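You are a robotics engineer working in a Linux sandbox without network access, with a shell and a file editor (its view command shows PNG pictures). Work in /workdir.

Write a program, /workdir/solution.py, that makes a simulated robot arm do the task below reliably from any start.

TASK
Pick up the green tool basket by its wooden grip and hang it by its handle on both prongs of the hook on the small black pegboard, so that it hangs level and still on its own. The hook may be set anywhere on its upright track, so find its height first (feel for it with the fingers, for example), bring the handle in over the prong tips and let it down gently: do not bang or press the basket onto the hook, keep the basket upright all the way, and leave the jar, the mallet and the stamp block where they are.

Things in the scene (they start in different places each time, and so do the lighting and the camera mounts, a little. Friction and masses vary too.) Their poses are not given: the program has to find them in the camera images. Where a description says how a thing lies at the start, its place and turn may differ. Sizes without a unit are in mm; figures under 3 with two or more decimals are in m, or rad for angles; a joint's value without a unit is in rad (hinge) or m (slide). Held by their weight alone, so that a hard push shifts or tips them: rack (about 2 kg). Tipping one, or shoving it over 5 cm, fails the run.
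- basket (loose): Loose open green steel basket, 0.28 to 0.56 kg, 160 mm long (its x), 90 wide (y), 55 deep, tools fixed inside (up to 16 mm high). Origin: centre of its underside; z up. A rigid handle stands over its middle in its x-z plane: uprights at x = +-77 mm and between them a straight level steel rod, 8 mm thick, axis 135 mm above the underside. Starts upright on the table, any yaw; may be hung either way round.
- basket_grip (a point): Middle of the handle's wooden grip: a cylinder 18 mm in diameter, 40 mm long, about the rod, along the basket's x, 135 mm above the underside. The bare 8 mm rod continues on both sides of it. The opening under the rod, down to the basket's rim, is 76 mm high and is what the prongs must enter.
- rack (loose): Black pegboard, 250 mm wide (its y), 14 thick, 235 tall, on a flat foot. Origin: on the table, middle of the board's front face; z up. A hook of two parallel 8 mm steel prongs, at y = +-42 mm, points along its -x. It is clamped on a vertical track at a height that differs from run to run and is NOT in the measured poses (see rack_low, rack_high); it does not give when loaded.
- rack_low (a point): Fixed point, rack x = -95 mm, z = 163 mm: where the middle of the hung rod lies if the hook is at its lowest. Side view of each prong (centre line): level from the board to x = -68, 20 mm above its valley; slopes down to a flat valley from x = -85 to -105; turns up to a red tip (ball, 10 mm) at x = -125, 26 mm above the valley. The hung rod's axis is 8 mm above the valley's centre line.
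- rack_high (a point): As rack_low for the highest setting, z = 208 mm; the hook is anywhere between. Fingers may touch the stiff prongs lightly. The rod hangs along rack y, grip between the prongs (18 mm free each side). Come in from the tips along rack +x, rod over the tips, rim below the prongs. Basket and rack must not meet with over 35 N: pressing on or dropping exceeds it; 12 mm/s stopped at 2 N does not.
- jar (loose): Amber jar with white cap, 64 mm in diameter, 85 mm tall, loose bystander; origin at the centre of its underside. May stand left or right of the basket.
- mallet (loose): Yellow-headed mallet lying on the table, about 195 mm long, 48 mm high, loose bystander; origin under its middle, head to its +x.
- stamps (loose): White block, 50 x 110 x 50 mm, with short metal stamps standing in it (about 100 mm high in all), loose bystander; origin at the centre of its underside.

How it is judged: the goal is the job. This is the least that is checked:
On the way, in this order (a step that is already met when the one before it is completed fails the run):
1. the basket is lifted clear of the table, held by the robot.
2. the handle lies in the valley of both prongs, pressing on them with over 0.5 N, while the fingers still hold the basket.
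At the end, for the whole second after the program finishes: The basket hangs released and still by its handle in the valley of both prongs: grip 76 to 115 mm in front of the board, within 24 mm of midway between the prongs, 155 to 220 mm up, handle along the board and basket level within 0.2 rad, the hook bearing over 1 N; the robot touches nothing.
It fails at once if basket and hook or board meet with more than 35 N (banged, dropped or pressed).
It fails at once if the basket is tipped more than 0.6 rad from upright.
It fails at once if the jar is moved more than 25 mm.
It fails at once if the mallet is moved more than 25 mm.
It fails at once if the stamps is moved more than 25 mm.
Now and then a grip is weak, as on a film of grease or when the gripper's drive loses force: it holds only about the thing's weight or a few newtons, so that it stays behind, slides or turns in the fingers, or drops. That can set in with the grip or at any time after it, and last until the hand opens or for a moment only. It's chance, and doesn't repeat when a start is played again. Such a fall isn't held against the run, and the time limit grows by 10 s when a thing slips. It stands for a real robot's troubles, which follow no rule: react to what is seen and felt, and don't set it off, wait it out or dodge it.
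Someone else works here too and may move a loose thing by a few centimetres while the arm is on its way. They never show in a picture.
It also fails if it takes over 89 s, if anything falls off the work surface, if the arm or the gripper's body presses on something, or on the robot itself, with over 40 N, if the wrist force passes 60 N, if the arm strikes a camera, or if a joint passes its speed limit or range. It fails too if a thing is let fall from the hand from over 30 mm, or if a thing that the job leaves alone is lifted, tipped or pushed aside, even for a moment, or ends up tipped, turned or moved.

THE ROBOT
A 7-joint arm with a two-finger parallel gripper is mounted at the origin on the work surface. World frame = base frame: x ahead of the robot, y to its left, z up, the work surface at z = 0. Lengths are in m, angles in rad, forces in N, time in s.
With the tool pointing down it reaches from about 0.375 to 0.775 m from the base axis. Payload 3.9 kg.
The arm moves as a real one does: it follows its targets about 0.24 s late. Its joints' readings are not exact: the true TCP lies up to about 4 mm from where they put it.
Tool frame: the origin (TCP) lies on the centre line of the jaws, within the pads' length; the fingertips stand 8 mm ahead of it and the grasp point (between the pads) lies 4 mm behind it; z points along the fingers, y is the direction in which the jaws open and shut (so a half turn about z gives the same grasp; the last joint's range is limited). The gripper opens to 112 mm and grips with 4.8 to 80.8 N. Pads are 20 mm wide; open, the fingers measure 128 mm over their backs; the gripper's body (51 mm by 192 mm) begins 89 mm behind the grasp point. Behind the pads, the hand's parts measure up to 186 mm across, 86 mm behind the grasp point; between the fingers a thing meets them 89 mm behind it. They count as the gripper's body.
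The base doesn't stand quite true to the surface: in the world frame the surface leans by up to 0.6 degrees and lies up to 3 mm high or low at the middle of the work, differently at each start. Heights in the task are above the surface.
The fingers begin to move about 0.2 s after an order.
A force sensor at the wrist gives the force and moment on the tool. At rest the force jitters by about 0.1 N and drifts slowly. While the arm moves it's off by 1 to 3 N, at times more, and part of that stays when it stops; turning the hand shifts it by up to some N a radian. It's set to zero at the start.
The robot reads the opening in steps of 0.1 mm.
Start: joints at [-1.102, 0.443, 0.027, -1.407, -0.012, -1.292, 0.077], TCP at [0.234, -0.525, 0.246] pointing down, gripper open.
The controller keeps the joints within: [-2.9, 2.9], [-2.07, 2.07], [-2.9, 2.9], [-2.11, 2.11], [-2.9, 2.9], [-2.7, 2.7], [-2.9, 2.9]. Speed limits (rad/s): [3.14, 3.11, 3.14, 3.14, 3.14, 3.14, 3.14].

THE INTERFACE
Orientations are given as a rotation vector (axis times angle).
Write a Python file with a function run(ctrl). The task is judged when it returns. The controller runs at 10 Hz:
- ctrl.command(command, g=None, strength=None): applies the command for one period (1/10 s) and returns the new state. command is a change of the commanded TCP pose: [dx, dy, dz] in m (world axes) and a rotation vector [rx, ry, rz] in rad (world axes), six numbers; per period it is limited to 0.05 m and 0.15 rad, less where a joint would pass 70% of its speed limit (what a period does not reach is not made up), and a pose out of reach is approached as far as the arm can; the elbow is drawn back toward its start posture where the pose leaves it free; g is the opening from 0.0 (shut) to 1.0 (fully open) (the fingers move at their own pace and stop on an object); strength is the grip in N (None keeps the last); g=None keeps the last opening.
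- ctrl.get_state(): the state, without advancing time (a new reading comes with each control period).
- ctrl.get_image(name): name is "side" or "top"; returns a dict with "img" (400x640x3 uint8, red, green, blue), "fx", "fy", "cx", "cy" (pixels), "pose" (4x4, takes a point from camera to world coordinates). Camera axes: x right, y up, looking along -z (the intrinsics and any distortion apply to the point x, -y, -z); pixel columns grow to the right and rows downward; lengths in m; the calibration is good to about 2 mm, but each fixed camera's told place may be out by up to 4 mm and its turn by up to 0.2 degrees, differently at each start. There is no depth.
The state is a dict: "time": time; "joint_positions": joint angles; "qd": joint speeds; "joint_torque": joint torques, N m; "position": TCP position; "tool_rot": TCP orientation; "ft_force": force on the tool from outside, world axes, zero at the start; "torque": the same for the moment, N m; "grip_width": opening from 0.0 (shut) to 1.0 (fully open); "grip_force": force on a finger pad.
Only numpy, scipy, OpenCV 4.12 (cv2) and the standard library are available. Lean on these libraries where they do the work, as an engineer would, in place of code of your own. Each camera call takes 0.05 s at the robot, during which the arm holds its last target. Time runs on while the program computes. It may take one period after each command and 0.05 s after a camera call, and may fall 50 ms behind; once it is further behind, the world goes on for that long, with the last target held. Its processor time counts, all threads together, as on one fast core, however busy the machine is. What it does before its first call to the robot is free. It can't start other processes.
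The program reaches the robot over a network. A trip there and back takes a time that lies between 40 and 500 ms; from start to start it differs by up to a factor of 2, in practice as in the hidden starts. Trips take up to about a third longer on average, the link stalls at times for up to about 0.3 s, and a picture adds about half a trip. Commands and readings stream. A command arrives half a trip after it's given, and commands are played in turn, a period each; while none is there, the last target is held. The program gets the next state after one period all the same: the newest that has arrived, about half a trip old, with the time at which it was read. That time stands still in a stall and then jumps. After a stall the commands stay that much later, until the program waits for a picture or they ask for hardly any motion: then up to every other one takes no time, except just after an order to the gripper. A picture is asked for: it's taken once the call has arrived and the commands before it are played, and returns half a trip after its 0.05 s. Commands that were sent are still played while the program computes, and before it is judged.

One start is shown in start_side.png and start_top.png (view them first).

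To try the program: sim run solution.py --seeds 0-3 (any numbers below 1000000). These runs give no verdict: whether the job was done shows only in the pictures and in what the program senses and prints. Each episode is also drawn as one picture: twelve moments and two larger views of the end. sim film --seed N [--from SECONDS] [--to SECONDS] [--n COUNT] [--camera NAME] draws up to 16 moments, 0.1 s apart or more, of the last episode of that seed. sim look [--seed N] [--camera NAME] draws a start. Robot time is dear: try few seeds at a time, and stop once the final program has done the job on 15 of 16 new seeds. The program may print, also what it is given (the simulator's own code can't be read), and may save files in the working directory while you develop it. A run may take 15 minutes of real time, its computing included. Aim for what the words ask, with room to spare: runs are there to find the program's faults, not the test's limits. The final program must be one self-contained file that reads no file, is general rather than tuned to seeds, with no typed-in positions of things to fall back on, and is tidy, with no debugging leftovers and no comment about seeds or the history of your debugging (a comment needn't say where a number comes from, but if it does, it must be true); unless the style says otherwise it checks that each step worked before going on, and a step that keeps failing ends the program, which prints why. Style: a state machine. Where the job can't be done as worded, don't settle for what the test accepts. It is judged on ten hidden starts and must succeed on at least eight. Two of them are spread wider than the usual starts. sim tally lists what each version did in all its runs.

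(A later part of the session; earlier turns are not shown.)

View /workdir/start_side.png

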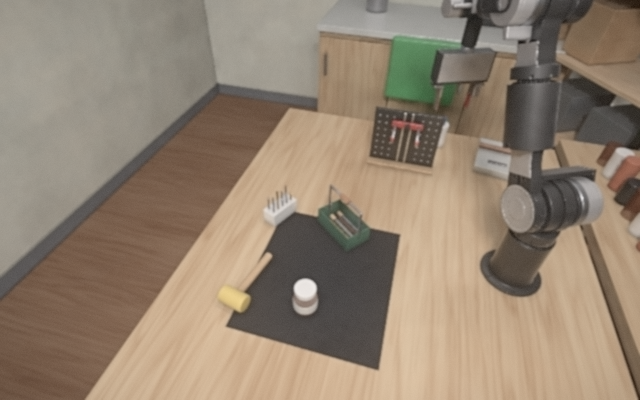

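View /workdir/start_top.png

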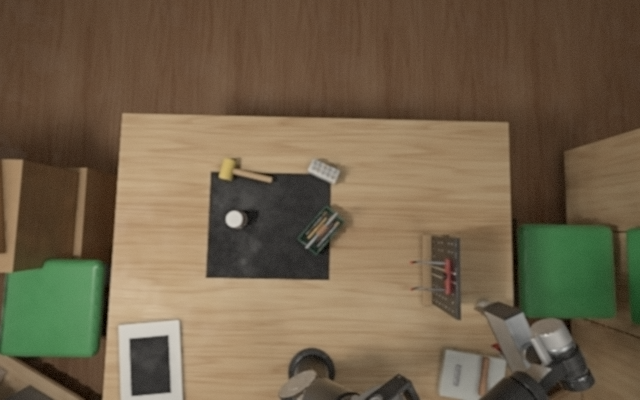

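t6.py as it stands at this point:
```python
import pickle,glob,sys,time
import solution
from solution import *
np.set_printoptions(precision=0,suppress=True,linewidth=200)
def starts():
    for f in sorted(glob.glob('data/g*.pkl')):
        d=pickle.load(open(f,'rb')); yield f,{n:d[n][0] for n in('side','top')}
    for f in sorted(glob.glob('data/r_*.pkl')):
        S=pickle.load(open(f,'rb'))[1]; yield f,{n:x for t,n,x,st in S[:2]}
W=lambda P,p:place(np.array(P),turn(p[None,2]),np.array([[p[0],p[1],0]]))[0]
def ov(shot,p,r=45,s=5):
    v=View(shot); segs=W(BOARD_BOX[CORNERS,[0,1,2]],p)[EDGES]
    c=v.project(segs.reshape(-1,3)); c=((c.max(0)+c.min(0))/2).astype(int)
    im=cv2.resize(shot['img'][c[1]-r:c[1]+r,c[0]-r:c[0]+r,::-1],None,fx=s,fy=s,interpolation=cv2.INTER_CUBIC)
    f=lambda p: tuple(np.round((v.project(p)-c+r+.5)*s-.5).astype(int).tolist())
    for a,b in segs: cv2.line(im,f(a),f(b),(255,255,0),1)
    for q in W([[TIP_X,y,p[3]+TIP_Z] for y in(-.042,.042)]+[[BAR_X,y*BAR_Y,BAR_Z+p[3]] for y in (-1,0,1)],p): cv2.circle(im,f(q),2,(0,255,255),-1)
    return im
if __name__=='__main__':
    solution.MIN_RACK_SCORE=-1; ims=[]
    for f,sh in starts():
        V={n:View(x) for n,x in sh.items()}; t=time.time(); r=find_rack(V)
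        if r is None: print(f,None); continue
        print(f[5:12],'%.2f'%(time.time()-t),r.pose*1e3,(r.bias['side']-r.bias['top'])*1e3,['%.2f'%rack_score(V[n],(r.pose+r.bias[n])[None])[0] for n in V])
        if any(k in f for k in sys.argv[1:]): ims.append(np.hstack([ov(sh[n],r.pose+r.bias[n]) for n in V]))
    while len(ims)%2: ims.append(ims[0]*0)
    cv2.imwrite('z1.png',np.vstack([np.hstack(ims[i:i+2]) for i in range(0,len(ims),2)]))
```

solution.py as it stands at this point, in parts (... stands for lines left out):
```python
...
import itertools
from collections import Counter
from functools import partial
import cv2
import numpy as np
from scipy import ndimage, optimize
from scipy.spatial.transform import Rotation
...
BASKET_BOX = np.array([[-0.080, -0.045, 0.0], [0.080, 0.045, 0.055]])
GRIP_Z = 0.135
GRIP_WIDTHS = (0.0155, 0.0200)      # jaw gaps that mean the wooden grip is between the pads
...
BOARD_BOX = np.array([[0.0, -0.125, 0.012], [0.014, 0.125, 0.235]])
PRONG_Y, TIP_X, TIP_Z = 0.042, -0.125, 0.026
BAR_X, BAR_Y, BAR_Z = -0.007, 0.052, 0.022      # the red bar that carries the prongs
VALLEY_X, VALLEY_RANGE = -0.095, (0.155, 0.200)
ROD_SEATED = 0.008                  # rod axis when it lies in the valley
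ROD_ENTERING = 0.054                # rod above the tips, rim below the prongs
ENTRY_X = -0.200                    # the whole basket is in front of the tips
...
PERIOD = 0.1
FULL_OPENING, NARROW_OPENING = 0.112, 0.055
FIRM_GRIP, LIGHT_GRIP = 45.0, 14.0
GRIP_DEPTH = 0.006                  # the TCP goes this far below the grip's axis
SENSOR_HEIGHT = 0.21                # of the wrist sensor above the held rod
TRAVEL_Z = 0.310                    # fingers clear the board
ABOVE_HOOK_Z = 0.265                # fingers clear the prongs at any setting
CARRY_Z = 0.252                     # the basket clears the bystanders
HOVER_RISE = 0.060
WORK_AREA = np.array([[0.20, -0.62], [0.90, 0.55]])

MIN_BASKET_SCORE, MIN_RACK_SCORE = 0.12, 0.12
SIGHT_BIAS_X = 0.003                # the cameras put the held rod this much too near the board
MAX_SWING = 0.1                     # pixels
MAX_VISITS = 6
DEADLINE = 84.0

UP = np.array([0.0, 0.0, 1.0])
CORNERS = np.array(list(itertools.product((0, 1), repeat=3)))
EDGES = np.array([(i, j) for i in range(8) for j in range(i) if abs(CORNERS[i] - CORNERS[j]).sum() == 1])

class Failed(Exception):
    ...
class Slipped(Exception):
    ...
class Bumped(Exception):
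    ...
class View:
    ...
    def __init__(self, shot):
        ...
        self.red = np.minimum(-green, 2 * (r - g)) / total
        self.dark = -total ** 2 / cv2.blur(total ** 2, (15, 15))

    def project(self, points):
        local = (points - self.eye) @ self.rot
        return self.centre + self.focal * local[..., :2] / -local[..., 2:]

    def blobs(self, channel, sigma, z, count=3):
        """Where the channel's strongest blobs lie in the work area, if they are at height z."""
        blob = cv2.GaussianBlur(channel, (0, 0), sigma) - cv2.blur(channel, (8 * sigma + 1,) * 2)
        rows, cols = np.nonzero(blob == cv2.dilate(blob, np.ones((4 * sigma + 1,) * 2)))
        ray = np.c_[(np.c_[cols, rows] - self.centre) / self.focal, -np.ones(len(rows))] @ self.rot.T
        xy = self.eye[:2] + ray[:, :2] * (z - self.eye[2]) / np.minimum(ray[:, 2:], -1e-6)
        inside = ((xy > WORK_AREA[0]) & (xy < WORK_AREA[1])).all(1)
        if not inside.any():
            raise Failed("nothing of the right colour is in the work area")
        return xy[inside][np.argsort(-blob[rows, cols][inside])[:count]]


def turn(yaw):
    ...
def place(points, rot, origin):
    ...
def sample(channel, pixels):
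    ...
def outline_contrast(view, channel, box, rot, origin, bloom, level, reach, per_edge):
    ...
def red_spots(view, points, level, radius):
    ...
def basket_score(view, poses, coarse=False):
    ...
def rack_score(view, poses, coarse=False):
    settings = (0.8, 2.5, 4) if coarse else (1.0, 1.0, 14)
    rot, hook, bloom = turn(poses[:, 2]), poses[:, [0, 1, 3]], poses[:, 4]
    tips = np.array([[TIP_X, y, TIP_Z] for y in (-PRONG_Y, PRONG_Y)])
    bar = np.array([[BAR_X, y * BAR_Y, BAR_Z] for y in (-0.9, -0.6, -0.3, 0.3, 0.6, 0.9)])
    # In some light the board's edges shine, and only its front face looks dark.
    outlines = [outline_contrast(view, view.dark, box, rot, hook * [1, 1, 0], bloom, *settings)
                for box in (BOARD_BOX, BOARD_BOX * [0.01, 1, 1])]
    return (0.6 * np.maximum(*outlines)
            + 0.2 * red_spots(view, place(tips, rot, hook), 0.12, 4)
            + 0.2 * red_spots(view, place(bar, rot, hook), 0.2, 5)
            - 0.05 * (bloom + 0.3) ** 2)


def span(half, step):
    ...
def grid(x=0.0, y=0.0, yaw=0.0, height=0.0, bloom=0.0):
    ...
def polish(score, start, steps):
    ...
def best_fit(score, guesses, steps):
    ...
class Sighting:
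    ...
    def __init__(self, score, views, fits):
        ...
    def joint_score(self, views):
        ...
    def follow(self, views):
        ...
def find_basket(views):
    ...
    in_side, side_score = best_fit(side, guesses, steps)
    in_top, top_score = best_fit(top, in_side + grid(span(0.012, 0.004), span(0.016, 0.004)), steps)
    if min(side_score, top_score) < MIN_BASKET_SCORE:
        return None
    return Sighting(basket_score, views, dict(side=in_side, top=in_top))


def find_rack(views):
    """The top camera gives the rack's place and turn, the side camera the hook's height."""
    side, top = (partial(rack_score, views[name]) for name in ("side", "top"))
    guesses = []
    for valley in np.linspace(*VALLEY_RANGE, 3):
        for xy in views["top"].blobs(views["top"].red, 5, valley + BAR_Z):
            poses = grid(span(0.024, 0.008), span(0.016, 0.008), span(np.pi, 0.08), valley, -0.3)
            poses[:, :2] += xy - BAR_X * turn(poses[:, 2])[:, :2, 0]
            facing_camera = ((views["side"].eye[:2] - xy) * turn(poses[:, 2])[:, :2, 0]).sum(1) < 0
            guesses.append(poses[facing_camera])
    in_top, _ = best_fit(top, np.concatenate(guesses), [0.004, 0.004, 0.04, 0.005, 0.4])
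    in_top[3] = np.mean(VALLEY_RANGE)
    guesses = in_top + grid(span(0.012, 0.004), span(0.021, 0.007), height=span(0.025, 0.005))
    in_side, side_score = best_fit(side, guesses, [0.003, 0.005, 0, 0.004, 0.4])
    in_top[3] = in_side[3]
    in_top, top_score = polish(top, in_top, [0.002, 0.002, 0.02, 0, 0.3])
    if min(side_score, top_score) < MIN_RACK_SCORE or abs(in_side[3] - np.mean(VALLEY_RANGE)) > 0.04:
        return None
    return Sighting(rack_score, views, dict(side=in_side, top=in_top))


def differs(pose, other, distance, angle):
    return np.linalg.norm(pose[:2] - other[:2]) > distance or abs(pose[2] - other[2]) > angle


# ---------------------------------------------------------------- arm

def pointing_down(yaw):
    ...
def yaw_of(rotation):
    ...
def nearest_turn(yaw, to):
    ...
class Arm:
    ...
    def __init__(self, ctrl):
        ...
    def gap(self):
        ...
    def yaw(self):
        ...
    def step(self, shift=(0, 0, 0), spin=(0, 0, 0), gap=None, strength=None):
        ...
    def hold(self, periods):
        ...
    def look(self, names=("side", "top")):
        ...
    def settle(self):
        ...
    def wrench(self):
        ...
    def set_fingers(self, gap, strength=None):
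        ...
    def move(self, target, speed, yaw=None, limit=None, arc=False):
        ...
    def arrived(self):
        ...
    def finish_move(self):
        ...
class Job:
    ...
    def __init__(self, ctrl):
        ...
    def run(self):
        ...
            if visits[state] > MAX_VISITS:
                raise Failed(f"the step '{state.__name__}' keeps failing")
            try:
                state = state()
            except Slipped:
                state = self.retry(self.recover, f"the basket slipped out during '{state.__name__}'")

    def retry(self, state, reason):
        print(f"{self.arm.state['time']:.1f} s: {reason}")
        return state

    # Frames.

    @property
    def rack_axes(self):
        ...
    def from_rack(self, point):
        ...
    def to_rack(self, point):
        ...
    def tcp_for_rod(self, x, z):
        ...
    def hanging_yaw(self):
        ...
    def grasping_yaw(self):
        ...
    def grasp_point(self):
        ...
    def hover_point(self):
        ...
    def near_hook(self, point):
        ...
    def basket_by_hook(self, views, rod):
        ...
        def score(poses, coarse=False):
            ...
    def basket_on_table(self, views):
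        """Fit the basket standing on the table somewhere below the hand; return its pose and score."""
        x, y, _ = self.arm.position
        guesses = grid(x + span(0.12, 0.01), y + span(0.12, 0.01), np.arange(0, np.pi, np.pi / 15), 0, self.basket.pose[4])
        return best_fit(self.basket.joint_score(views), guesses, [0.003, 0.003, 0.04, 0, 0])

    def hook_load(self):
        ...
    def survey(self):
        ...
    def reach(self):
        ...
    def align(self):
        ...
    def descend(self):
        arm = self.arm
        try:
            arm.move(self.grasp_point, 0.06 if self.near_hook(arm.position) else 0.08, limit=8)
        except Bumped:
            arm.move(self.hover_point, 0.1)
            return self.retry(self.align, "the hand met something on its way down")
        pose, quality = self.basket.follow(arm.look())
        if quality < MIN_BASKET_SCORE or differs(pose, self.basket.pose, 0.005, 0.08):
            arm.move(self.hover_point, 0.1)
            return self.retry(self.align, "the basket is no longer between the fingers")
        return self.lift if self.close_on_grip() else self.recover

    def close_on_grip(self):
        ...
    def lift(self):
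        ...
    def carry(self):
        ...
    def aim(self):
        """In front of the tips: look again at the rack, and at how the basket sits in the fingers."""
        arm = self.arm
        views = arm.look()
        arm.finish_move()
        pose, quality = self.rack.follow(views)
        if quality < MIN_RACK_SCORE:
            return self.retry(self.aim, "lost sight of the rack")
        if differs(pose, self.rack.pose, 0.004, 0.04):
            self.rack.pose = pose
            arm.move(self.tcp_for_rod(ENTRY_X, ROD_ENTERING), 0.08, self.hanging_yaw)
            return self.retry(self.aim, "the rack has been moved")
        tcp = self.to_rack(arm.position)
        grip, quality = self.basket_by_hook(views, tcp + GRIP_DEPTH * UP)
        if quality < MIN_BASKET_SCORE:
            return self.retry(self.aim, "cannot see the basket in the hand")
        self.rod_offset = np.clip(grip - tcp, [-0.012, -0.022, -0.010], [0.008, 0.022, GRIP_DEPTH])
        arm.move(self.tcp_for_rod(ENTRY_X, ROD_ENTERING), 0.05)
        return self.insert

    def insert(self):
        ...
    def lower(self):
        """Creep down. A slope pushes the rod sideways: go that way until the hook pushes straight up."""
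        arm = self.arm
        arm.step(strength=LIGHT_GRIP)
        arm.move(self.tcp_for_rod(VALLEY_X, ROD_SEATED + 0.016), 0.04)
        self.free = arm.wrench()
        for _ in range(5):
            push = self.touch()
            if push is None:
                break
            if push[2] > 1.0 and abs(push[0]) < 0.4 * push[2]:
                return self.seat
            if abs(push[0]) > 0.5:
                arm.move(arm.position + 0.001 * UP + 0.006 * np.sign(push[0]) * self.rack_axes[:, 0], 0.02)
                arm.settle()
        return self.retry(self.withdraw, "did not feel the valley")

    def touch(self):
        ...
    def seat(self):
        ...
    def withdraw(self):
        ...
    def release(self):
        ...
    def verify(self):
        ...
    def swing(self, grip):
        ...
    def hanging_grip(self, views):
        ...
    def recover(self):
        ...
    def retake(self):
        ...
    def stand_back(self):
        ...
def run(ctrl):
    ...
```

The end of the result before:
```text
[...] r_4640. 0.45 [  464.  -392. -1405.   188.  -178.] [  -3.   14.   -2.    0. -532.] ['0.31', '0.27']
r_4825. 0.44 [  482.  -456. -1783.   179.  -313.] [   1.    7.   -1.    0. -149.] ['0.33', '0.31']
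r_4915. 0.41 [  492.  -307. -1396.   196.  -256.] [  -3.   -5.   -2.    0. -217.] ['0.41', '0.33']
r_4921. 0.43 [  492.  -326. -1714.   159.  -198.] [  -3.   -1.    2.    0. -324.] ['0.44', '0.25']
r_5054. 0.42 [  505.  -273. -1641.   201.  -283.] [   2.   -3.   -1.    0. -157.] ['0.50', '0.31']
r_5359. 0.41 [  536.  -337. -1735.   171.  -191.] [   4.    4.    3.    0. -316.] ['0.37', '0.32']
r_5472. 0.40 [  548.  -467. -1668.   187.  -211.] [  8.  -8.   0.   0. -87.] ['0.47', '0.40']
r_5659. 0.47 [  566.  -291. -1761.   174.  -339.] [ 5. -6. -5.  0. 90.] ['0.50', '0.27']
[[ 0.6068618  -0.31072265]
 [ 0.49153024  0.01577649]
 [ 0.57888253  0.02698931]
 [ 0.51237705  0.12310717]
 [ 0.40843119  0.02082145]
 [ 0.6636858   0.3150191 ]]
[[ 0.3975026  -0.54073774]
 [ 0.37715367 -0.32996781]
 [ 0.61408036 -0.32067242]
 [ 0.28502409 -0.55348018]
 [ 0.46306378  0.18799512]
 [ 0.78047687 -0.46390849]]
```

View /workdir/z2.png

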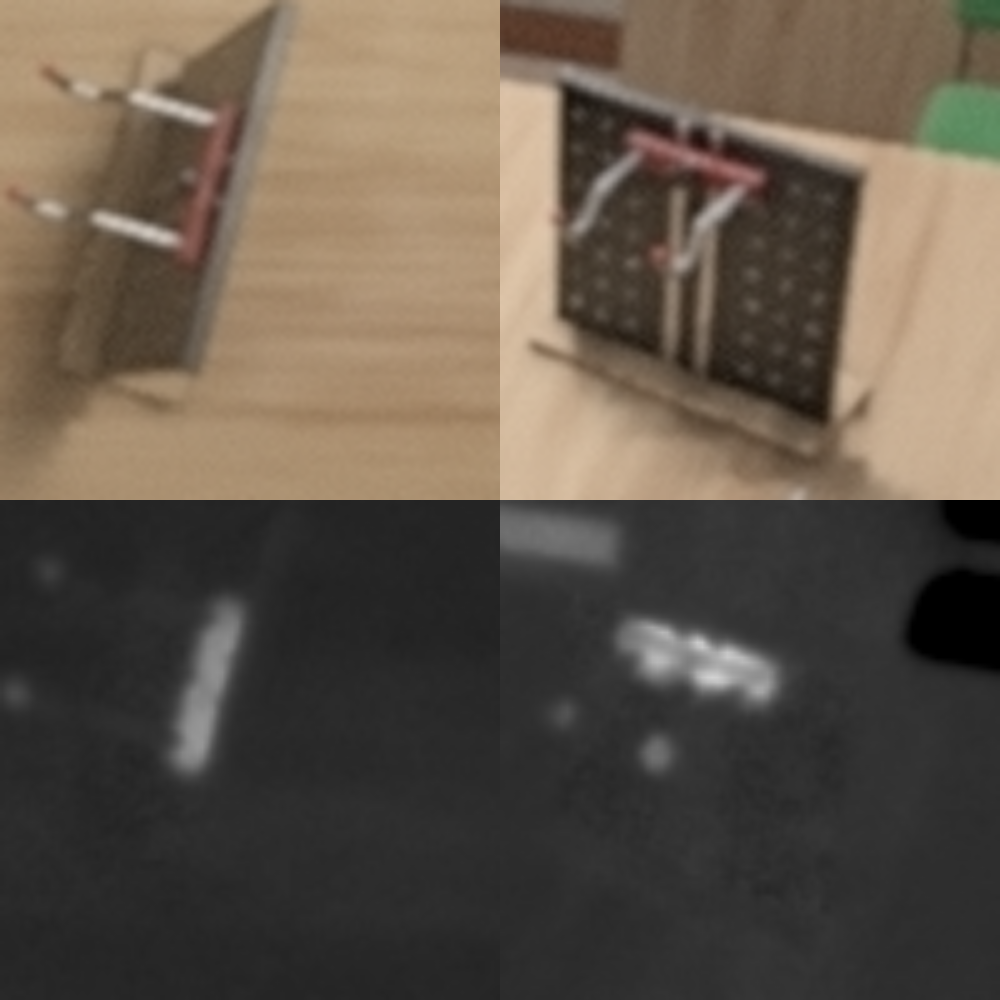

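```bash
cd /workdir; python3 - <<'E'
s=open('solution.py').read()
def rep(a,b,c=1):
    global s
    assert s.count(a)>=1,a
    s=s.replace(a,b)
def between(a,b,new):
    global s
    i=s.index(a); j=s.index(b,i); s=s[:i]+new+s[j:]
rep("0.6 * np.maximum(*outlines)","0.5 * np.maximum(*outlines)")
rep("0.2 * red_spots(view, place(tips, rot, hook), 0.12, 4)","0.2 * red_spots(view, place(tips, rot, hook), 0.06, 4)")
rep("0.2 * red_spots(view, place(bar, rot, hook), 0.2, 5)","0.3 * red_spots(view, place(bar, rot, hook), 0.12, 5)")
between("def find_rack","def differs",'''def fit_rack(views, bar_xy):
    """The top camera gives the rack's place and turn, the side camera the hook's height."""
    side, top = (partial(rack_score, views[name]) for name in ("side", "top"))
    middle = np.mean(VALLEY_RANGE)
    away_x, away_y = bar_xy - views["side"].eye[:2]
    guesses = grid(span(0.024, 0.008), span(0.012, 0.006), np.arctan2(away_y, away_x) + span(1.2, 0.08), middle, -0.3)
    guesses[:, :2] += bar_xy - BAR_X * turn(guesses[:, 2])[:, :2, 0]
    in_top, _ = best_fit(top, guesses, [0.004, 0.004, 0.04, 0.005, 0.4])
    in_top[3] = middle
    guesses = in_top + grid(span(0.012, 0.004), span(0.021, 0.007), height=span(0.025, 0.005))
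    in_side, side_score = best_fit(side, guesses, [0.003, 0.005, 0, 0.004, 0.4])
    in_top[3] = in_side[3]
    in_top, top_score = polish(top, in_top, [0.002, 0.002, 0.02, 0, 0.3])
    return dict(side=in_side, top=in_top), min(side_score, top_score)


def find_rack(views):
    bars = views["top"].blobs(views["top"].red, 5, np.mean(VALLEY_RANGE) + BAR_Z, count=2)
    fits, quality = max((fit_rack(views, xy) for xy in bars), key=lambda fit: fit[1])
    if quality < MIN_RACK_SCORE or abs(fits["side"][3] - np.mean(VALLEY_RANGE)) > 0.04:
        return None
    return Sighting(rack_score, views, fits)


''')
rep("[-0.012, -0.022, -0.010], [0.008, 0.022, GRIP_DEPTH]","[-0.012, -0.022, -0.008], [0.008, 0.022, 0.014]")
rep("""        return best_fit(self.basket.joint_score(views), guesses, [0.003, 0.003, 0.04, 0, 0])
""","""        seen = self.basket.joint_score(views)

        def score(poses, coarse=False):
            ahead, aside, _ = self.to_rack(poses[:, [0, 1, 3]]).T
            in_rack = (ahead > -0.07) & (abs(aside) < 0.16)
            return seen(poses, coarse) - in_rack

        return best_fit(score, guesses, [0.003, 0.003, 0.04, 0, 0])
""")
between("        return self.lift if self.close_on_grip()","    def lift",'''        return self.lift if self.close_on_grip() else self.descend

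    def close_on_grip(self):
        """Shut the fingers; unless they then hold the grip with the full force, open them again."""
        arm = self.arm
        opening = arm.gap
        arm.set_fingers(0.0, LIGHT_GRIP)
        arm.set_fingers(0.0, FIRM_GRIP)
        arm.holding = GRIP_WIDTHS[0] < arm.gap < GRIP_WIDTHS[1] and arm.state["grip_force"] > 0.9 * FIRM_GRIP
        if not arm.holding:
            self.note(f"no firm hold of the grip (gap {arm.gap * 1000:.1f} mm, {arm.state['grip_force']:.0f} N)")
            arm.set_fingers(opening)
        self.rod_offset = GRIP_DEPTH * UP
        return arm.holding

''')
rep("""    def retry(self, state, reason):
        print(f"{self.arm.state['time']:.1f} s: {reason}")
""","""    def note(self, text):
        print(f"{self.arm.state['time']:.1f} s: {text}")

    def retry(self, state, reason):
        self.note(reason)
""")
rep("""        arm.step(strength=LIGHT_GRIP)
        arm.move(self.tcp_for_rod(VALLEY_X, ROD_SEATED + 0.016), 0.04)
""","""        arm.move(self.tcp_for_rod(VALLEY_X, ROD_SEATED + 0.015), 0.04)
        arm.hold(2)
        arm.step(strength=LIGHT_GRIP)
""")
rep("MAX_SWING = 0.1 ","MAX_SWING = 0.08"); rep("MAX_VISITS = 6","MAX_VISITS = 8")
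open('solution.py','w').write(s)
E
python3 t6.py g26 5472 4640 4389; cat > t7.py <<'E'
import pickle,glob
from solution import *
np.set_printoptions(precision=1,suppress=True,linewidth=200)
class A: pass
for f in sorted(glob.glob('data/r_*.pkl')):
    L,S,b,r,*_=pickle.load(open(f,'rb'))
    V={n:View(x) for t,n,x,st in S[:2]}; j=Job.__new__(Job); j.rack=find_rack(V); j.basket=find_basket(V); j.arm=A(); out=f[7:11]
    for (t,n,x,st),(t2,n2,x2,_) in zip(S,S[1:]):
        if n2=='top' and t in('aim','insert','verify','retake'):
            V={'side':View(x),'top':View(x2)}; j.arm.position=st['position']
            if t in('aim','insert'):
                p,q=j.rack.follow(V); out+=' | %s %s %.2f'%(t,(p-j.rack.pose)[:3]*1e3,q)
            else:
                g,q=j.basket_by_hook(V,np.array([VALLEY_X,0,ROD_SEATED])); out+=' | %s %s %.2f vs %.2f'%(t,g*1e3,q,j.basket_on_table(V)[1])
    print(out)
E
python3 t7.py
```

View /workdir/z1.png

```text
g0_870. 0.47 [  633.  -324. -1300.   165.  -283.] [ 1. -9. -0.  0.  2.] ['0.48', '0.38']
g10_350 0.51 [  483.  -456. -1785.   179.  -275.] [   1.    7.   -0.    0. -159.] ['0.41', '0.39']
g11_356 0.48 [  393.  -362. -1857.   167.  -426.] [   9.    3.    3.    0. -157.] ['0.42', '0.42']
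g1_869. 0.53 [  571.  -321. -1863.   192.  -180.] [  -5.    4.   -1.    0. -402.] ['0.50', '0.39']
g26_119 0.49 [  624.  -320. -1847.   182.    -4.] [  -7.    9.    1.    0. -371.] ['0.47', '0.29']
g2_1467 0.49 [  408.  -434. -1819.   181.  -245.] [   3.   12.    9.    0. -267.] ['0.48', '0.42']
g3_1469 0.44 [  527.  -402. -1524.   156.  -404.] [  0.  -3.  -3.   0. 248.] ['0.50', '0.41']
g4_1471 0.41 [  435.  -289. -1702.   159.  -236.] [   1.    5.   -1.    0. -378.] ['0.53', '0.35']
g5_1472 0.54 [  558.  -424. -1828.   184.  -416.] [  4.  -2.   9.   0. 274.] ['0.47', '0.46']
g6_2464 0.52 [  505.  -273. -1642.   201.  -293.] [   2.   -2.    0.    0. -131.] ['0.57', '0.36']
g7_2519 0.50 [  536.  -338. -1733.   169.  -232.] [   3.    4.    3.    0. -273.] ['0.44', '0.42']
g8_2525 0.57 [  464.  -392. -1405.   188.  -208.] [  -3.   14.   -1.    0. -471.] ['0.38', '0.36']
g9_2522 0.51 [  492.  -307. -1394.   197.  -289.] [  -3.   -4.   -7.    0. -168.] ['0.46', '0.41']
r_3932. 0.43 [  393.  -363. -1856.   167.  -429.] [   9.    3.    2.    0. -162.] ['0.42', '0.42']
r_4347. 0.42 [  435.  -289. -1700.   159.  -219.] [   3.    5.   -2.    0. -396.] ['0.53', '0.35']
r_4389. 0.56 [  439.  -257. -1352.   188.  -351.] [   3.   -2.   -3.    0. -228.] ['0.54', '0.43']
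r_4640. 0.55 [  464.  -392. -1405.   188.  -210.] [  -3.   14.   -2.    0. -464.] ['0.38', '0.36']
r_4825. 0.54 [  483.  -456. -1784.   179.  -292.] [   1.    8.   -0.    0. -150.] ['0.41', '0.38']
r_4915. 0.46 [  492.  -307. -1394.   197.  -299.] [  -3.   -4.   -1.    0. -176.] ['0.45', '0.41']
r_4921. 0.43 [  492.  -326. -1715.   159.  -211.] [  -3.   -0.    5.    0. -308.] ['0.52', '0.33']
r_5054. 0.50 [  505.  -273. -1642.   201.  -301.] [   2.   -2.    0.    0. -116.] ['0.57', '0.37']
r_5359. 0.48 [  536.  -338. -1734.   171.  -236.] [   3.    4.    3.    0. -267.] ['0.44', '0.42']
r_5472. 0.39 [  548.  -466. -1669.   188.  -214.] [  9.  -8.   0.   0. -83.] ['0.50', '0.48']
r_5659. 0.50 [  386.  -650. -1329.   152.  -390.] [  10.   36. -107.    0.  117.] ['0.10', '0.12']
3932 | aim [-0.3  0.1 -3.2] 0.31 | insert [0.6 1.4 7.7] 0.27 | verify [-100.5    2.1    1.3] 0.28 vs 0.17
4347 | aim [-0.   0.  -0.2] 0.39 | insert [-0.6  1.1 12.4] 0.32 | verify [-93.6   1.5   7.1] 0.41 vs 0.33
4389 | aim [0.3 0.3 3.5] 0.35 | insert [0.  0.9 5.7] 0.33 | retake [-96.6   3.9   9.1] 0.22 vs 0.10 | verify [-92.1  -1.8   3.6] 0.24 vs 0.09
4640 | aim [-0.3 -0.6  8.9] 0.27 | insert [ 0.2 -0.1  3.6] 0.25 | verify [-97.3  -0.1   8.8] 0.48 vs 0.22
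4825 | aim [-0.1  0.5 -4.1] 0.32 | insert [-1.4  1.1 -6.5] 0.27 | verify [-94.2   1.    4.3] 0.36 vs 0.16
4915 | aim [-0.1  1.6 -3. ] 0.38 | insert [ 0.1  0.3 -3.7] 0.30 | verify [-92.4  -1.2   5.1] 0.23 vs 0.14
4921 | aim [ 0.8  0.4 -3.3] 0.35 | insert [-0.7  0.9  7.8] 0.30 | verify [-95.    0.8   7.2] 0.42 vs 0.29
5054 | aim [ -0.    0.2 -10.2] 0.37 | insert [-0.3 -0.1 -0.8] 0.34 | verify [-92.4   2.4   4. ] 0.37 vs 0.18
5359 | aim [-0.2  0.1 -1. ] 0.34 | insert [-0.2 -0.2 -2.5] 0.29 | verify [-91.6   3.8   0.2] 0.28 vs 0.16
5472 | aim [-0.4  0.3 -2. ] 0.38 | insert [ 1.1 -2.3  1.8] 0.27 | verify [-102.4    0.8    0.2] 0.38 vs 0.17
Traceback (most recent call last):
  File "/workdir/t7.py", line 12, in <module>
    p,q=j.rack.follow(V); out+=' | %s %s %.2f'%(t,(p-j.rack.pose)[:3]*1e3,q)
        ^^^^^^^^^^^^^
AttributeError: 'NoneType' object has no attribute 'follow'
```

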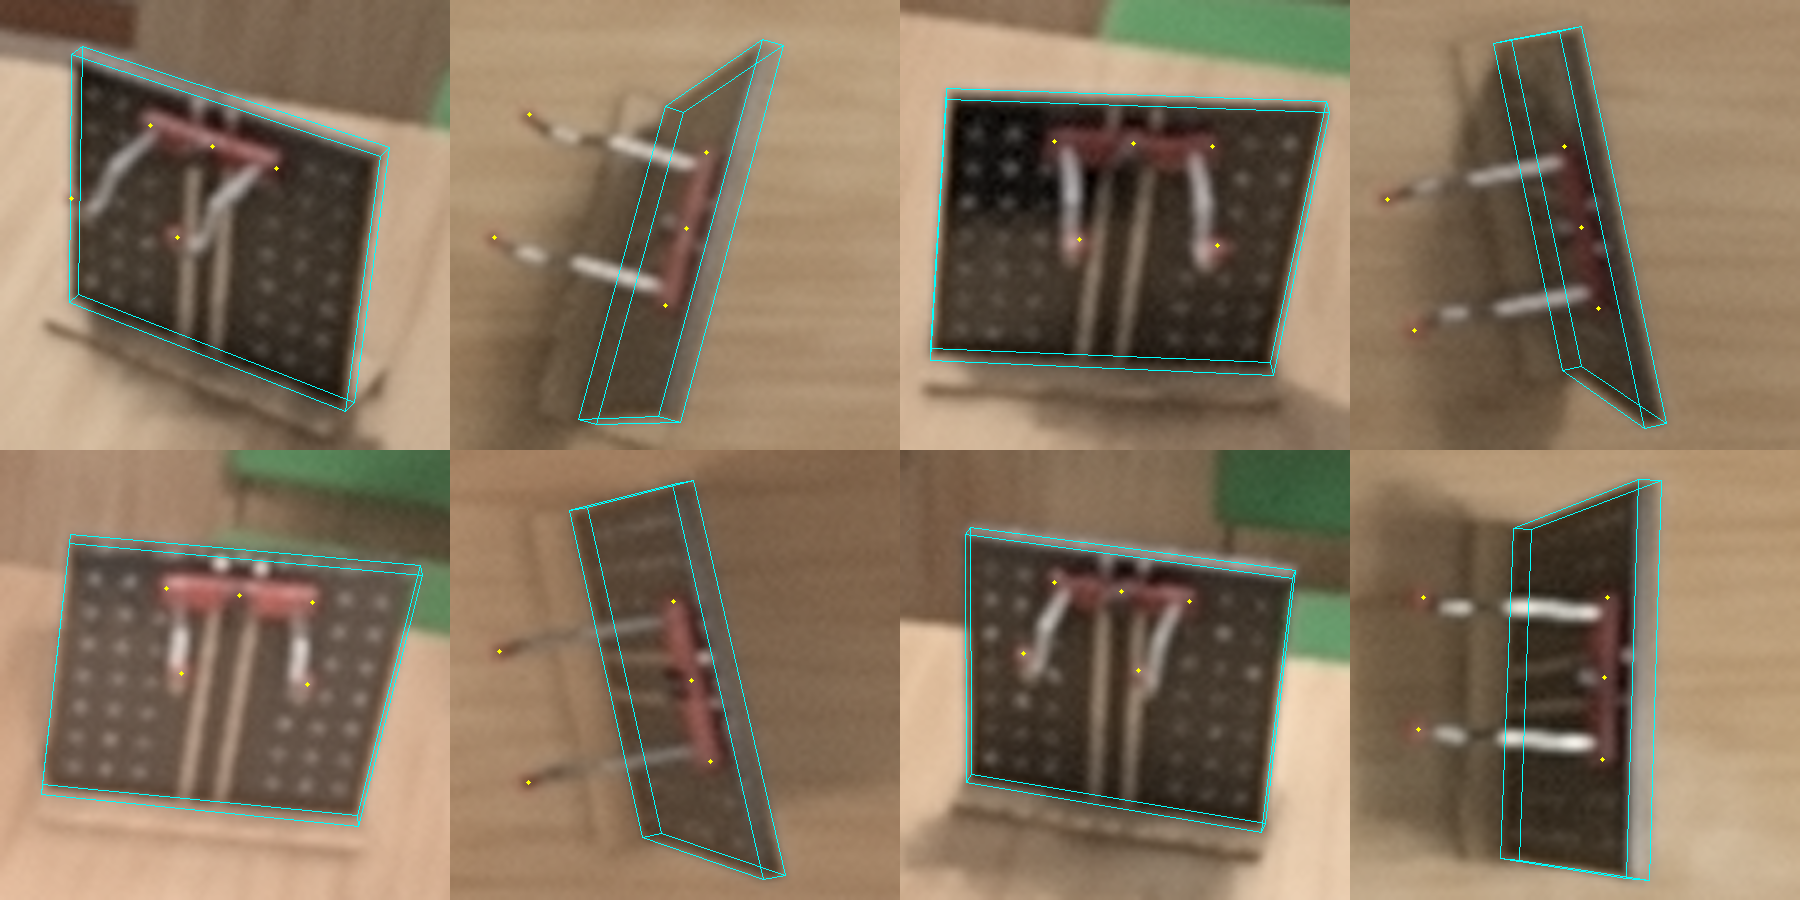

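```bash
cd /workdir; cat > t8.py <<'E'
from t6 import *
for f,sh in starts():
    v=View(sh['top']); V={n:View(x) for n,x in sh.items()}
    r=find_rack(V); p=r.pose if r else np.array([.566,-.29,-1.76])
    print(f[5:12],r is not None,[((v.blobs(v.red,s,.2,2)-p[:2])*1e3).round().tolist() for s in (5,8,10)])
E
python3 t8.py
```

```text
g0_870. True [[[2.0, 10.0], [-155.0, 578.0]], [[-227.0, -284.0], [-5.0, 7.0]], [[-233.0, -277.0], [-5.0, 7.0]]]
g10_350 True [[[21.0, -4.0], [-45.0, 547.0]], [[-60.0, -161.0], [4.0, -1.0]], [[-83.0, -155.0], [1.0, 2.0]]]
g11_356 True [[[-8.0, 8.0], [103.0, 447.0]], [[12.0, -254.0], [-2.0, 8.0]], [[6.0, -244.0], [-2.0, 8.0]]]
g1_869. True [[[-11.0, 6.0], [174.0, 534.0]], [[-173.0, -291.0], [5.0, 3.0]], [[-167.0, -286.0], [5.0, -0.0]]]
g26_119 True [[[-17.0, 10.0], [-133.0, 336.0]], [[-215.0, -286.0], [-1.0, 3.0]], [[-224.0, -276.0], [-1.0, 6.0]]]
g2_1467 True [[[25.0, -6.0], [-23.0, 5.0]], [[-8.0, -171.0], [-1.0, 1.0]], [[-2.0, -162.0], [-1.0, 1.0]]]
g3_1469 True [[[-16.0, 11.0], [-24.0, 504.0]], [[-115.0, -213.0], [-3.0, 11.0]], [[-125.0, -207.0], [-3.0, 11.0]]]
g4_1471 True [[[19.0, 4.0], [-59.0, -331.0]], [[-40.0, -320.0], [3.0, 5.0]], [[-34.0, -310.0], [3.0, 5.0]]]
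g5_1472 True [[[-21.0, 7.0], [-58.0, 594.0]], [[-181.0, -194.0], [-5.0, 3.0]], [[-165.0, -185.0], [-5.0, 3.0]]]
g6_2464 True [[[26.0, -3.0], [-28.0, 1.0]], [[-97.0, -346.0], [1.0, 1.0]], [[-113.0, -339.0], [1.0, 1.0]]]
g7_2519 True [[[-10.0, 6.0], [-36.0, 707.0]], [[-126.0, -274.0], [-4.0, 6.0]], [[-136.0, -264.0], [-4.0, 6.0]]]
g8_2525 True [[[-17.0, -2.0], [94.0, 682.0]], [[-74.0, -221.0], [-1.0, 1.0]], [[-58.0, -212.0], [-1.0, 1.0]]]
g9_2522 True [[[20.0, 4.0], [-0.0, 334.0]], [[-63.0, -299.0], [1.0, 1.0]], [[-85.0, -292.0], [1.0, 1.0]]]
r_3932. True [[[-5.0, 8.0], [103.0, 447.0]], [[12.0, -254.0], [-2.0, 8.0]], [[6.0, -244.0], [-2.0, 8.0]]]
r_4347. True [[[19.0, 4.0], [-30.0, -330.0]], [[-36.0, -320.0], [3.0, 5.0]], [[-33.0, -311.0], [3.0, 5.0]]]
r_4389. True [[[19.0, 7.0], [9.0, 620.0]], [[-35.0, -355.0], [-1.0, 4.0]], [[-41.0, -345.0], [-4.0, 4.0]]]
r_4640. True [[[-21.0, -2.0], [94.0, 681.0]], [[-71.0, -221.0], [-5.0, 1.0]], [[-58.0, -213.0], [-5.0, 1.0]]]
r_4825. True [[[17.0, -4.0], [-45.0, 547.0]], [[-66.0, -161.0], [4.0, -1.0]], [[-86.0, -155.0], [1.0, 2.0]]]
r_4915. True [[[20.0, 5.0], [-0.0, 334.0]], [[-63.0, -299.0], [4.0, 1.0]], [[-85.0, -292.0], [1.0, 1.0]]]
r_4921. True [[[11.0, 8.0], [203.0, 518.0]], [[-88.0, -290.0], [4.0, 9.0]], [[-85.0, -284.0], [1.0, 9.0]]]
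r_5054. True [[[26.0, -3.0], [-28.0, 1.0]], [[-100.0, -346.0], [1.0, 1.0]], [[-109.0, -339.0], [1.0, 1.0]]]
r_5359. True [[[-13.0, 6.0], [-36.0, 707.0]], [[-132.0, -274.0], [-4.0, 6.0]], [[-135.0, -264.0], [-4.0, 6.0]]]
r_5472. True [[[17.0, 1.0], [59.0, 705.0]], [[4.0, 2.0], [142.0, 682.0]], [[-148.0, -151.0], [1.0, -1.0]]]
r_5659. False [[[-196.0, -328.0], [-120.0, -329.0]], [[-177.0, -313.0], [-2.0, 3.0]], [[-161.0, -304.0], [-2.0, 3.0]]]
```

```bash
cd /workdir; python3 - <<'E'
s=open('solution.py').read()
def rep(a,b,c=1):
    global s
    assert s.count(a)>=1,a
    s=s.replace(a,b)
rep("        blob = cv2.GaussianBlur(channel","        channel = np.maximum(channel, np.median(channel))\n        blob = cv2.GaussianBlur(channel")
rep('.red, 5, np.mean(VALLEY_RANGE) + BAR_Z, count=2)','.red, 8, np.mean(VALLEY_RANGE) + BAR_Z)')
rep("def blobs(self, channel, sigma, z, count=3):","def blobs(self, channel, sigma, z):"); rep("[:count]]","[:3]]")
rep("Where the channel's strongest","Where the channel's three strongest")
rep("grid(span(0.024, 0.008), span(0.012, 0.006), np.arctan2","grid(span(0.018, 0.006), span(0.018, 0.006), np.arctan2")
rep("MIN_BASKET_SCORE, MIN_RACK_SCORE = 0.12, 0.12","MIN_BASKET_SCORE, MIN_RACK_SCORE = 0.12, 0.16")
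open('solution.py','w').write(s)
E
cat > t8.py <<'E'
from t6 import *
for f,sh in starts():
    V={n:View(x) for n,x in sh.items()}; v=V['top']; t=time.time()
    r=find_rack(V); b=find_basket(V)
    print(f[5:12],'%.2f'%(time.time()-t),r.pose*1e3,((v.blobs(v.red,8,.2)-r.pose[:2])*1e3)[0],'| B',b.pose*1e3,(b.bias['side']-b.bias['top'])*1e3,((V['side'].blobs(V['side'].green,12,.03)-b.pose[:2])*1e3)[0],['%.2f'%basket_score(V[n],(b.pose+b.bias[n])[None])[0] for n in V])
E
python3 t8.py; python3 t7.py | tail -1
mk(){ (cat solution.py dev_tail.py; cat <<E
EXTRA=0
_k=[0]
def FAULT(s,g,f):
    j=s.job
    if _k[0]==0 and j.rack is not None and j.arm.holding and ($2): _k[0]=1; print('    inject at',j.arm.state['time'],j.to_rack(j.arm.position)*1e3)
    if _k[0]: _k[0]+=1
    if 1<_k[0]<8: return 0.0185/0.112,f
    if _k[0]==8 and g is None and _T[0]!='recover': return 0.0,f
    return g,f
E
) > $1; }
mk fc.py "_T[0]=='insert' and j.to_rack(j.arm.position)[0]>-0.17"
mk fe.py "_T[0]=='insert' and j.to_rack(j.arm.position)[0]>-0.135"
sim run fc.py --seeds 15;  sim run fe.py --seeds 17
```

```text
g0_870. 1.03 [  633.  -324. -1300.   165.  -261.] [-5.  7.] | B [ 473.  273. 1222.    0.  947.] [   3.  -12.   32.    0. -169.] [-34. -35.] ['0.62', '0.55']
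g10_350 0.85 [  483.  -456. -1784.   179.  -268.] [ 4. -1.] | B [ 422.   99. 1699.    0. 1024.] [  -1.    0.    5.    0. -398.] [291. 241.] ['0.55', '0.42']
g11_356 0.73 [  393.  -363. -1857.   167.  -428.] [-2.  8.] | B [ 497.   88. 2138.    0. 1100.] [   7.   -2.  -34.    0. -604.] [196. 211.] ['0.26', '0.41']
g1_869. 0.76 [  571.  -321. -1863.   192.  -187.] [5. 3.] | B [ 681.  181. 1578.    0.  582.] [  -5.   -3.   26.    0. -227.] [-12.  63.] ['0.62', '0.48']
g26_119 0.85 [  624.  -320. -1847.   182.     5.] [-4.  6.] | B [ 495.   18. 1493.    0. 1087.] [  -2.    1.   -6.    0. -824.] [259. 283.] ['0.42', '0.42']
g2_1467 0.86 [  408.  -434. -1820.   181.  -264.] [-1.  1.] | B [ 532.  356. 2474.    0.  739.] [-0.  1. -9.  0. 36.] [194. -48.] ['0.59', '0.34']
g3_1469 0.86 [  527.  -402. -1523.   156.  -372.] [-3. 11.] | B [ 501.  117. 1808.    0. 1332.] [  -0.    1.   -9.    0. -452.] [-18.  69.] ['0.66', '0.46']
g4_1471 0.79 [  435.  -289. -1701.   159.  -232.] [3. 5.] | B [ 438.  142. 2864.    0. 1149.] [   1.   -3.   -0.    0. -611.] [30.  3.] ['0.80', '0.50']
g5_1472 0.88 [  558.  -424. -1828.   183.  -402.] [-5.  3.] | B [ 501.  191. 1584.    0. 1189.] [   2.   -1.    5.    0. -324.] [11. 67.] ['0.48', '0.55']
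g6_2464 0.75 [  505.  -273. -1642.   201.  -310.] [4. 1.] | B [459. 293.  55.   0. 791.] [   5.   -4.   -2.    0. -143.] [55. 17.] ['0.62', '0.41']
g7_2519 0.88 [  536.  -338. -1732.   169.  -247.] [-4.  6.] | B [ 505.  389. 2812.    0.  671.] [   2.   -4.    2.    0. -195.] [ 271. -132.] ['0.35', '0.34']
g8_2525 0.87 [  464.  -392. -1405.   188.  -204.] [-1.  1.] | B [ 561.  324. 2816.    0.  716.] [  -5.    7.   19.    0. -935.] [43. -3.] ['0.66', '0.44']
g9_2522 0.84 [  492.  -307. -1394.   197.  -283.] [1. 1.] | B [ 478.   21. 1361.    0. 1096.] [  -3.   -9.   14.    0. -605.] [251. 237.] ['0.32', '0.39']
r_3932. 0.79 [  393.  -363. -1856.   167.  -437.] [-2.  8.] | B [ 497.   88. 2129.    0. 1039.] [   7.   -1.  -27.    0. -516.] [195. 211.] ['0.26', '0.41']
r_4347. 0.90 [  435.  -289. -1700.   159.  -231.] [3. 5.] | B [ 437.  141. 2862.    0. 1183.] [   1.   -3.   -5.    0. -606.] [30.  3.] ['0.80', '0.50']
r_4389. 0.97 [  439.  -257. -1352.   188.  -339.] [-4.  4.] | B [ 440.  410. 1001.    0.  445.] [  5.  -4.  -2.   0. 147.] [-51. -39.] ['0.28', '0.44']
r_4640. 0.91 [  464.  -392. -1405.   188.  -188.] [-1.  0.] | B [ 561.  324. 2795.    0.  745.] [  -6.    5.   39.    0. -953.] [43. -3.] ['0.66', '0.45']
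r_4825. 0.77 [  483.  -456. -1783.   179.  -289.] [ 4. -1.] | B [ 422.   99. 1698.    0. 1024.] [  -1.   -0.    6.    0. -337.] [292. 238.] ['0.55', '0.42']
r_4915. 0.83 [  492.  -307. -1394.   197.  -291.] [4. 1.] | B [ 478.   22. 1361.    0. 1094.] [  -2.   -6.   24.    0. -573.] [251. 236.] ['0.32', '0.39']
r_4921. 0.82 [  492.  -326. -1714.   159.  -214.] [4. 8.] | B [589. 178. 353.   0. 913.] [  -4.   -5.   -9.    0. -575.] [-4.  7.] ['0.74', '0.44']
r_5054. 0.81 [  505.  -273. -1642.   201.  -290.] [4. 1.] | B [459. 293.  59.   0. 821.] [   5.   -4.   -5.    0. -228.] [55. 18.] ['0.63', '0.41']
r_5359. 0.93 [  536.  -338. -1734.   171.  -215.] [-3.  6.] | B [ 505.  389. 2815.    0.  654.] [   2.   -3.    4.    0. -134.] [ 269. -133.] ['0.35', '0.34']
r_5472. 0.87 [  548.  -466. -1669.   187.  -211.] [4. 2.] | B [ 615.  257. 1330.    0. 1067.] [   6.   -5.   -8.    0. -553.] [-24. -40.] ['0.39', '0.61']
r_5659. 1.08 [  566.  -291. -1759.   174.  -365.] [-5.  8.] | B [644. 250. 642.   0. 954.] [   1.   -2.   -3.    0. -525.] [-0. 20.] ['0.53', '0.53']
5659 | aim [-1.9 -0.6 -7.7] 0.31 | insert [ -0.9  -1.4 -14.1] 0.31 | verify [-94.6   2.7  -1.1] 0.29 vs 0.14
seed 15: ran (52.9 s, 1.62 s of it while the program computed)
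  peaks (forces smoothed over 0.04 s; joint_speed as a share of its limit): {'wrist_N': 4.9, 'joint_speed': 0.38}
  printed:
        follow align [  0.13  -0.17 -17.22] 0.27
        follow descend [  0.21   0.34 -12.01] 0.27
        follow aim [-0.26  0.94 -0.2 ] 0.30
        basket_by_hook 15.6 (array([-209.94,   -1.72,   64.85]), 0.19)
        inject at 17.15 [-165.49    1.72   40.  ]
    18.1 s: the basket slipped out during 'insert'
        basket_by_hook 20.6 (array([-108.69,  -10.96,   -8.66]), 0.09)
        basket_on_table 20.6 (array([ 655.5 , -152.95, 2930.1 ]), 0.24)
        basket_on_table 20.6 (array([ 655.5 , -152.95, 2930.1 ]), 0.24)
        follow align [-2.52  0.31  5.59] 0.23
        follow descend [ -2.14   2.03 -20.23] 0.19
        follow aim [-0.31  0.96 -0.09] 0.32
        basket_by_hook 33.3 (array([-209.7 ,   -0.8 ,   60.12]), 0.19)
        follow insert [ 0.75 -1.68  2.37] 0.25
        touch 40.2 (array([-0.18, -1.76,  7.04]), array([-95.  ,   0.  ,  12.25]))
        basket_by_hook 49.4 (array([-93.1 ,   3.33,   6.37]), 0.26)
        basket_on_table 49.4 (array([ 630.54, -249.48, 1391.81]), 0.12)
        swing 49.4 0.041
    DONE 51.5
    survey@0.0 reach@0.8 align@5.7 descend@6.6 lift@10.9 carry@12.3 aim@14.6 insert@16.2 recover@18.1 align@21.7 descend@22.5 lift@28.9 carry@31.6 aim@32.5 insert@33.9 lower@37.6 seat@43.3 release@43.3 verify@48.5
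        loads 1 ['6.7/-0.01'] max hook Fz 7.0
    data/r_6242.pkl [ 655.5  -152.95 2930.1     0.   1140.12] [  624.25  -320.47 -1848.34   180.77    -6.16]
seed 15 drawn, picture: /workdir/pics/film_33_15.png
1 run
seed 17: ran (58.24 s, 1.42 s of it while the program computed)
  peaks (forces smoothed over 0.04 s; joint_speed as a share of its limit): {'wrist_N': 5.21, 'joint_speed': 0.2}
  printed:
        follow align [ -0.03   0.11 -14.04] 0.41
        follow descend [-0.4   0.04 -0.48] 0.38
        follow aim [  0.05  -0.17 -18.97] 0.35
        basket_by_hook 17.4 (array([-206.79,   -0.99,   56.06]), 0.33)
        inject at 19.4917 [-134.83    0.99   45.94]
    20.5 s: the basket slipped out during 'insert'
        basket_by_hook 23.0 (array([-71.33, -17.9 , -13.07]), 0.14)
        basket_on_table 23.0 (array([ 566.32, -282.55,  -68.89]), 0.42)
        follow align [ -0.43   0.21 -17.72] 0.41
        follow descend [ 0.17  0.36 -7.78] 0.34
        follow aim [ -0.06  -0.3  -14.21] 0.36
        basket_by_hook 36.4 (array([-206.23,   -4.27,   54.07]), 0.34)
        follow insert [ -0.1   -0.01 -10.65] 0.27
        touch 43.3 (array([-0.46, -1.22,  6.34]), array([-95.  ,  -0.  ,   6.35]))
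        basket_by_hook 54.8 (array([-96.6 ,   2.58,   5.09]), 0.42)
        basket_on_table 54.8 (array([ 583.53, -355.49, 3042.09]), 0.2)
        swing 54.8 0.022
    DONE 56.9
    survey@0.0 reach@0.8 align@6.4 descend@7.3 lift@11.5 carry@12.8 aim@16.5 insert@18.0 recover@20.5 align@24.0 descend@24.8 lift@31.0 carry@34.4 aim@35.5 insert@36.9 lower@40.6 seat@48.6 release@48.6 verify@54.0
        loads 1 ['5.9/-0.20'] max hook Fz 6.3
    data/r_5685.pkl [ 566.32 -282.55  -68.89    0.    771.98] [  568.54  -431.98 -1647.8    164.68  -278.21]
seed 17 drawn, picture: /workdir/pics/film_34_17.png
1 run
```

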